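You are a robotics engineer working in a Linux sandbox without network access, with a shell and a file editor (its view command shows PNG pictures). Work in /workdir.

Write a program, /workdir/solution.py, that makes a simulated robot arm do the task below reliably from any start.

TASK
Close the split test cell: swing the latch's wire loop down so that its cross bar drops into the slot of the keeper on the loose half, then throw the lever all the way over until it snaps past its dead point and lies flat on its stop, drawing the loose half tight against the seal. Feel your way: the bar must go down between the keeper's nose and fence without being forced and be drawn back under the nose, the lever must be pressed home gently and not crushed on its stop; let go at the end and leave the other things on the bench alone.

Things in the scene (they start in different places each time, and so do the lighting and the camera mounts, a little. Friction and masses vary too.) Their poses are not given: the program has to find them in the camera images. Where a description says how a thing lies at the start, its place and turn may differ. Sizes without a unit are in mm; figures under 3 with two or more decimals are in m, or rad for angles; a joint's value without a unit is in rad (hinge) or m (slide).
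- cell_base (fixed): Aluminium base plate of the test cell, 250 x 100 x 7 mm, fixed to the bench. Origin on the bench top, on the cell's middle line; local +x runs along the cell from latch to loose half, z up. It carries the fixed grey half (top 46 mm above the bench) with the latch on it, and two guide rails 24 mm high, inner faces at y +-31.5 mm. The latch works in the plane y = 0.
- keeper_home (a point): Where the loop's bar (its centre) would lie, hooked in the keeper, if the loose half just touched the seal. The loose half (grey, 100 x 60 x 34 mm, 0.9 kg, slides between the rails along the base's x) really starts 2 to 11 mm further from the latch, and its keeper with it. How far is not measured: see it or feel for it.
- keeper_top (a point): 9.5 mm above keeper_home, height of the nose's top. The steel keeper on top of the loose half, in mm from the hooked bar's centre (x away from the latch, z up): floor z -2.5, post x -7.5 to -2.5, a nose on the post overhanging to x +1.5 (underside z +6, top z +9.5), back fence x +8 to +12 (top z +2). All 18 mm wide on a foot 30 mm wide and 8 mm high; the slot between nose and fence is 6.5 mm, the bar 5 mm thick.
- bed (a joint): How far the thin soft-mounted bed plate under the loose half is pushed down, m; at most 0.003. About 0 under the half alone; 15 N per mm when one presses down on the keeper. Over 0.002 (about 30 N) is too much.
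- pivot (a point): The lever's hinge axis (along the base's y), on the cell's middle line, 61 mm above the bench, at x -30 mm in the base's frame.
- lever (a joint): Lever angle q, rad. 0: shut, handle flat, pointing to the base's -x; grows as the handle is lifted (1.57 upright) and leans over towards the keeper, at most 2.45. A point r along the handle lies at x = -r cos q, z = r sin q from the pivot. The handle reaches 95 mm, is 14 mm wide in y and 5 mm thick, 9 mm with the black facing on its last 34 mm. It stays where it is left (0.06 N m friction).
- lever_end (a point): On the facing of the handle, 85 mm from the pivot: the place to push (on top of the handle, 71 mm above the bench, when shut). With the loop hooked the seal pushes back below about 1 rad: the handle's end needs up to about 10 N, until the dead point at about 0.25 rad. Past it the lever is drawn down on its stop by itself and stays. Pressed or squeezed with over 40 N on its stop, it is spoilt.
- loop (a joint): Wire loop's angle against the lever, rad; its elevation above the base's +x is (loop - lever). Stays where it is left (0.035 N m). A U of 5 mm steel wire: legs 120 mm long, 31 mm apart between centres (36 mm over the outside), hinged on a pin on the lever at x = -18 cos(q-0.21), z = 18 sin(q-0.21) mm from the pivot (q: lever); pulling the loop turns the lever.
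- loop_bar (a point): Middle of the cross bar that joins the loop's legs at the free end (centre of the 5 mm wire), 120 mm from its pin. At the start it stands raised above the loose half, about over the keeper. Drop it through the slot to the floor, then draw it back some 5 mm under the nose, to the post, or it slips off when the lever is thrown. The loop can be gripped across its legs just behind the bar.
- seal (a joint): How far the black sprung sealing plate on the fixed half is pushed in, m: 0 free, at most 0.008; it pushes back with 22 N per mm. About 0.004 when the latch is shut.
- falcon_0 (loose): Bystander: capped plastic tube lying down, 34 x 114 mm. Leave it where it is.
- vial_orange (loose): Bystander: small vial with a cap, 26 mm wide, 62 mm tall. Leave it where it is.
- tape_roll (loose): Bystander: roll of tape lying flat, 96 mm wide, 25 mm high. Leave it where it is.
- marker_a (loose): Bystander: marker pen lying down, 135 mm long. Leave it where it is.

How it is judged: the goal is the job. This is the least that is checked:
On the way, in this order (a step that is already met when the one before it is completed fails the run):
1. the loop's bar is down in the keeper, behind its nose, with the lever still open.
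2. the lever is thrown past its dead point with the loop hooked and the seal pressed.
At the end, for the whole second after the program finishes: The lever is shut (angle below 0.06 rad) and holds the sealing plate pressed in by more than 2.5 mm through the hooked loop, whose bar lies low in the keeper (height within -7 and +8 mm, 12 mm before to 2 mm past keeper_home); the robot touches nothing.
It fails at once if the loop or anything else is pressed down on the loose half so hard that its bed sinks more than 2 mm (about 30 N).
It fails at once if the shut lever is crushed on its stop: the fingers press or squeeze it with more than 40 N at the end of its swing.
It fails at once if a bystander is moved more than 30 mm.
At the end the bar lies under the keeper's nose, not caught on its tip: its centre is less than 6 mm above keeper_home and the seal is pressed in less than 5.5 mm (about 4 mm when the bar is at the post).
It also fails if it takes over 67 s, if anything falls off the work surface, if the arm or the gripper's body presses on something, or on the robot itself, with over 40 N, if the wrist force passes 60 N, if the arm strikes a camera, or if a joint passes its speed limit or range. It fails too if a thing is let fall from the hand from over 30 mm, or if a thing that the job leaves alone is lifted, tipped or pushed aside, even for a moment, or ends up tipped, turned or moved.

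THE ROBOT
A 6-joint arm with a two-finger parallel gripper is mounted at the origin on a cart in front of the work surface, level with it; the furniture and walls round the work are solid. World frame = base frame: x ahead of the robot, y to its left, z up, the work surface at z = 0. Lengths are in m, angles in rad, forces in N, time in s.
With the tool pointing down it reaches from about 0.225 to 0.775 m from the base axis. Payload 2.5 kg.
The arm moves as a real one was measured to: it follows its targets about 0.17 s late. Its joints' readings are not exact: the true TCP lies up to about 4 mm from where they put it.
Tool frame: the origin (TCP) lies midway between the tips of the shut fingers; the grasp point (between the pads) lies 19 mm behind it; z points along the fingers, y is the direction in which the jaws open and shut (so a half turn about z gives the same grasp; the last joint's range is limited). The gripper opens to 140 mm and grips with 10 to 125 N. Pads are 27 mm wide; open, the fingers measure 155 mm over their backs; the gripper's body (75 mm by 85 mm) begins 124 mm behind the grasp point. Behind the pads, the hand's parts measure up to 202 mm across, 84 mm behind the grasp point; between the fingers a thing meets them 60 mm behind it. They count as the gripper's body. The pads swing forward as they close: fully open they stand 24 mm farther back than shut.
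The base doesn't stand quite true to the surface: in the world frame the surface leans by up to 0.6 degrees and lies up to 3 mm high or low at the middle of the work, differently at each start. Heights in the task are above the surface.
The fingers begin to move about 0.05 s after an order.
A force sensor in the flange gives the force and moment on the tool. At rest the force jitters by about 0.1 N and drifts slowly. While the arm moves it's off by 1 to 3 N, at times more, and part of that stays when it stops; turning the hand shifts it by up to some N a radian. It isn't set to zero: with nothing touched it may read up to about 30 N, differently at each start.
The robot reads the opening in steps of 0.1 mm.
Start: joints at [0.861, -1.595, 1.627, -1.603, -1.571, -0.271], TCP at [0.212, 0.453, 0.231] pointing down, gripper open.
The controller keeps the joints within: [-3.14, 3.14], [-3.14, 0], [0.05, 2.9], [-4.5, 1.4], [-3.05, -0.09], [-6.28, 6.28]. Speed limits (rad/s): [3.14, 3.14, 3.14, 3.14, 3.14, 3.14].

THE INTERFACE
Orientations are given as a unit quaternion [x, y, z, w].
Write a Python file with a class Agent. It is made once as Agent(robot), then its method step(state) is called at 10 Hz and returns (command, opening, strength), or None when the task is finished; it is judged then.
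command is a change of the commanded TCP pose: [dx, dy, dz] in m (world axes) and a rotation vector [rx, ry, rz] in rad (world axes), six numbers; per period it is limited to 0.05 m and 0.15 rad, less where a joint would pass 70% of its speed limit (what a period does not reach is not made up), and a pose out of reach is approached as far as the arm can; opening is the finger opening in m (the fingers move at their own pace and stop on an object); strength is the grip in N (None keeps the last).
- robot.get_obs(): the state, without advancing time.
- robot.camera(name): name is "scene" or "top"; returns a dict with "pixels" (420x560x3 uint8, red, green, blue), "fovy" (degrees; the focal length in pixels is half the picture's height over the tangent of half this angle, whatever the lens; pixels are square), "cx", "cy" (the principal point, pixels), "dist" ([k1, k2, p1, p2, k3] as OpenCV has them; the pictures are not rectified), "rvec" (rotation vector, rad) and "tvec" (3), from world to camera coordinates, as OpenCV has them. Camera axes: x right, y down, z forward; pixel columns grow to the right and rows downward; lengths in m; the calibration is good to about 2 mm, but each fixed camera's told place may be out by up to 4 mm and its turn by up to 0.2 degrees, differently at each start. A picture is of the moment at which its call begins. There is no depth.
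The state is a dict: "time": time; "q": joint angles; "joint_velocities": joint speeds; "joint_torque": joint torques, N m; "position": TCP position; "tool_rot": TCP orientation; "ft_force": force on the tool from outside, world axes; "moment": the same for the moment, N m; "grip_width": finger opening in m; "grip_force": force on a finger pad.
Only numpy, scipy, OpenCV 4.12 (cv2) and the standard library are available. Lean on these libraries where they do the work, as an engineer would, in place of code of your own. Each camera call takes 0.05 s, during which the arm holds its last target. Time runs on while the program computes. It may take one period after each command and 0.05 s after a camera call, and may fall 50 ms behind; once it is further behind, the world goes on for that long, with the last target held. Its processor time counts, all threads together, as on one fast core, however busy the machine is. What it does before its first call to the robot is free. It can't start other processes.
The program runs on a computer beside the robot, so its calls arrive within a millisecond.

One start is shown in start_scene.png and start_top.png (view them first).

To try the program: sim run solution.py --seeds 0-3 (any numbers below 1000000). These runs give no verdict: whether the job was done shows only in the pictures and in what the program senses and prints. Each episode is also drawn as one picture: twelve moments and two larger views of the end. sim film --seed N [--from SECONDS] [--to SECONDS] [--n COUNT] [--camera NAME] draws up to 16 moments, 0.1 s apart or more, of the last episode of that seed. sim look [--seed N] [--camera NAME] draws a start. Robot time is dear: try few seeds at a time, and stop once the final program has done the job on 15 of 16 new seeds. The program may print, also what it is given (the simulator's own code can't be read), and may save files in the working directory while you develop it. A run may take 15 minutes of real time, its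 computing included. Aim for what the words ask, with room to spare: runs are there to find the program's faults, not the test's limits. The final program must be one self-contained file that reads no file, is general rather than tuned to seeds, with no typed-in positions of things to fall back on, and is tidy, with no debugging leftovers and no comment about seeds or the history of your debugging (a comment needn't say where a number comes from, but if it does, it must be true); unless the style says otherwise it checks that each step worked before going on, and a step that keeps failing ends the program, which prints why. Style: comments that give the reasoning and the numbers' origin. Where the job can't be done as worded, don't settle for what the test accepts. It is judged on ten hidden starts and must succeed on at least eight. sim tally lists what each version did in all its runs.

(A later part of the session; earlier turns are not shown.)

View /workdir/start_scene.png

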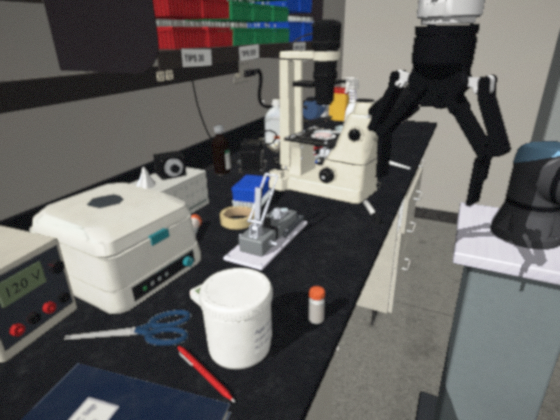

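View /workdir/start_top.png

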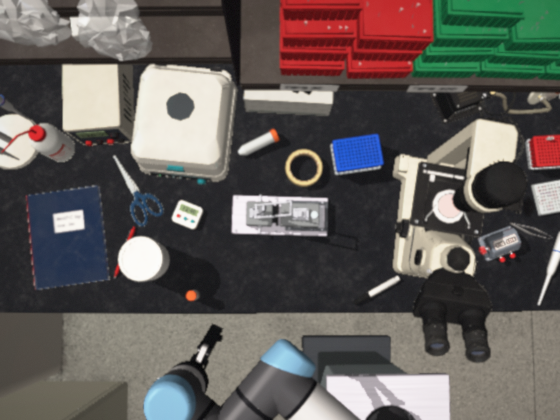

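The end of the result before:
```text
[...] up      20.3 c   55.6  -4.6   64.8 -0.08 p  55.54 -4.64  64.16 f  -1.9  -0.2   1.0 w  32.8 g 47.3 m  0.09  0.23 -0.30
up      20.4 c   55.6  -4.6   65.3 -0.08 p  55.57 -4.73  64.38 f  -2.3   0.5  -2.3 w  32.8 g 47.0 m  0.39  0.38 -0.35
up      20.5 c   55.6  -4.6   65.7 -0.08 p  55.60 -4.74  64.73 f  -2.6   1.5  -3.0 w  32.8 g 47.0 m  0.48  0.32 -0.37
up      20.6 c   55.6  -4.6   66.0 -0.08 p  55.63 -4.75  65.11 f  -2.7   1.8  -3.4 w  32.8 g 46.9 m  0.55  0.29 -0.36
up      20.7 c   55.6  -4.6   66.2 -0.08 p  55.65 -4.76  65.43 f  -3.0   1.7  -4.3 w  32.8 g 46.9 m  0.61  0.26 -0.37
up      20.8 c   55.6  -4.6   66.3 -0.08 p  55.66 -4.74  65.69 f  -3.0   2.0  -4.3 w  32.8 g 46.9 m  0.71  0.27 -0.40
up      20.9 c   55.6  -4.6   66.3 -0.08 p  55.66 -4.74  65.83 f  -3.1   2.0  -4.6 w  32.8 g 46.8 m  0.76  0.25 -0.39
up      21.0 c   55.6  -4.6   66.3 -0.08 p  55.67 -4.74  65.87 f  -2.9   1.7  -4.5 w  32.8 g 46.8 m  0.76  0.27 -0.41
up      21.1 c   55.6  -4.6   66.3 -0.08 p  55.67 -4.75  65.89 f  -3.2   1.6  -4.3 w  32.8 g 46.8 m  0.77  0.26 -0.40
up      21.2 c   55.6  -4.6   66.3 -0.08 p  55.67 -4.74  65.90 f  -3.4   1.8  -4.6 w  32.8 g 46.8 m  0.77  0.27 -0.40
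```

View /workdir/pics/film_13_0.png

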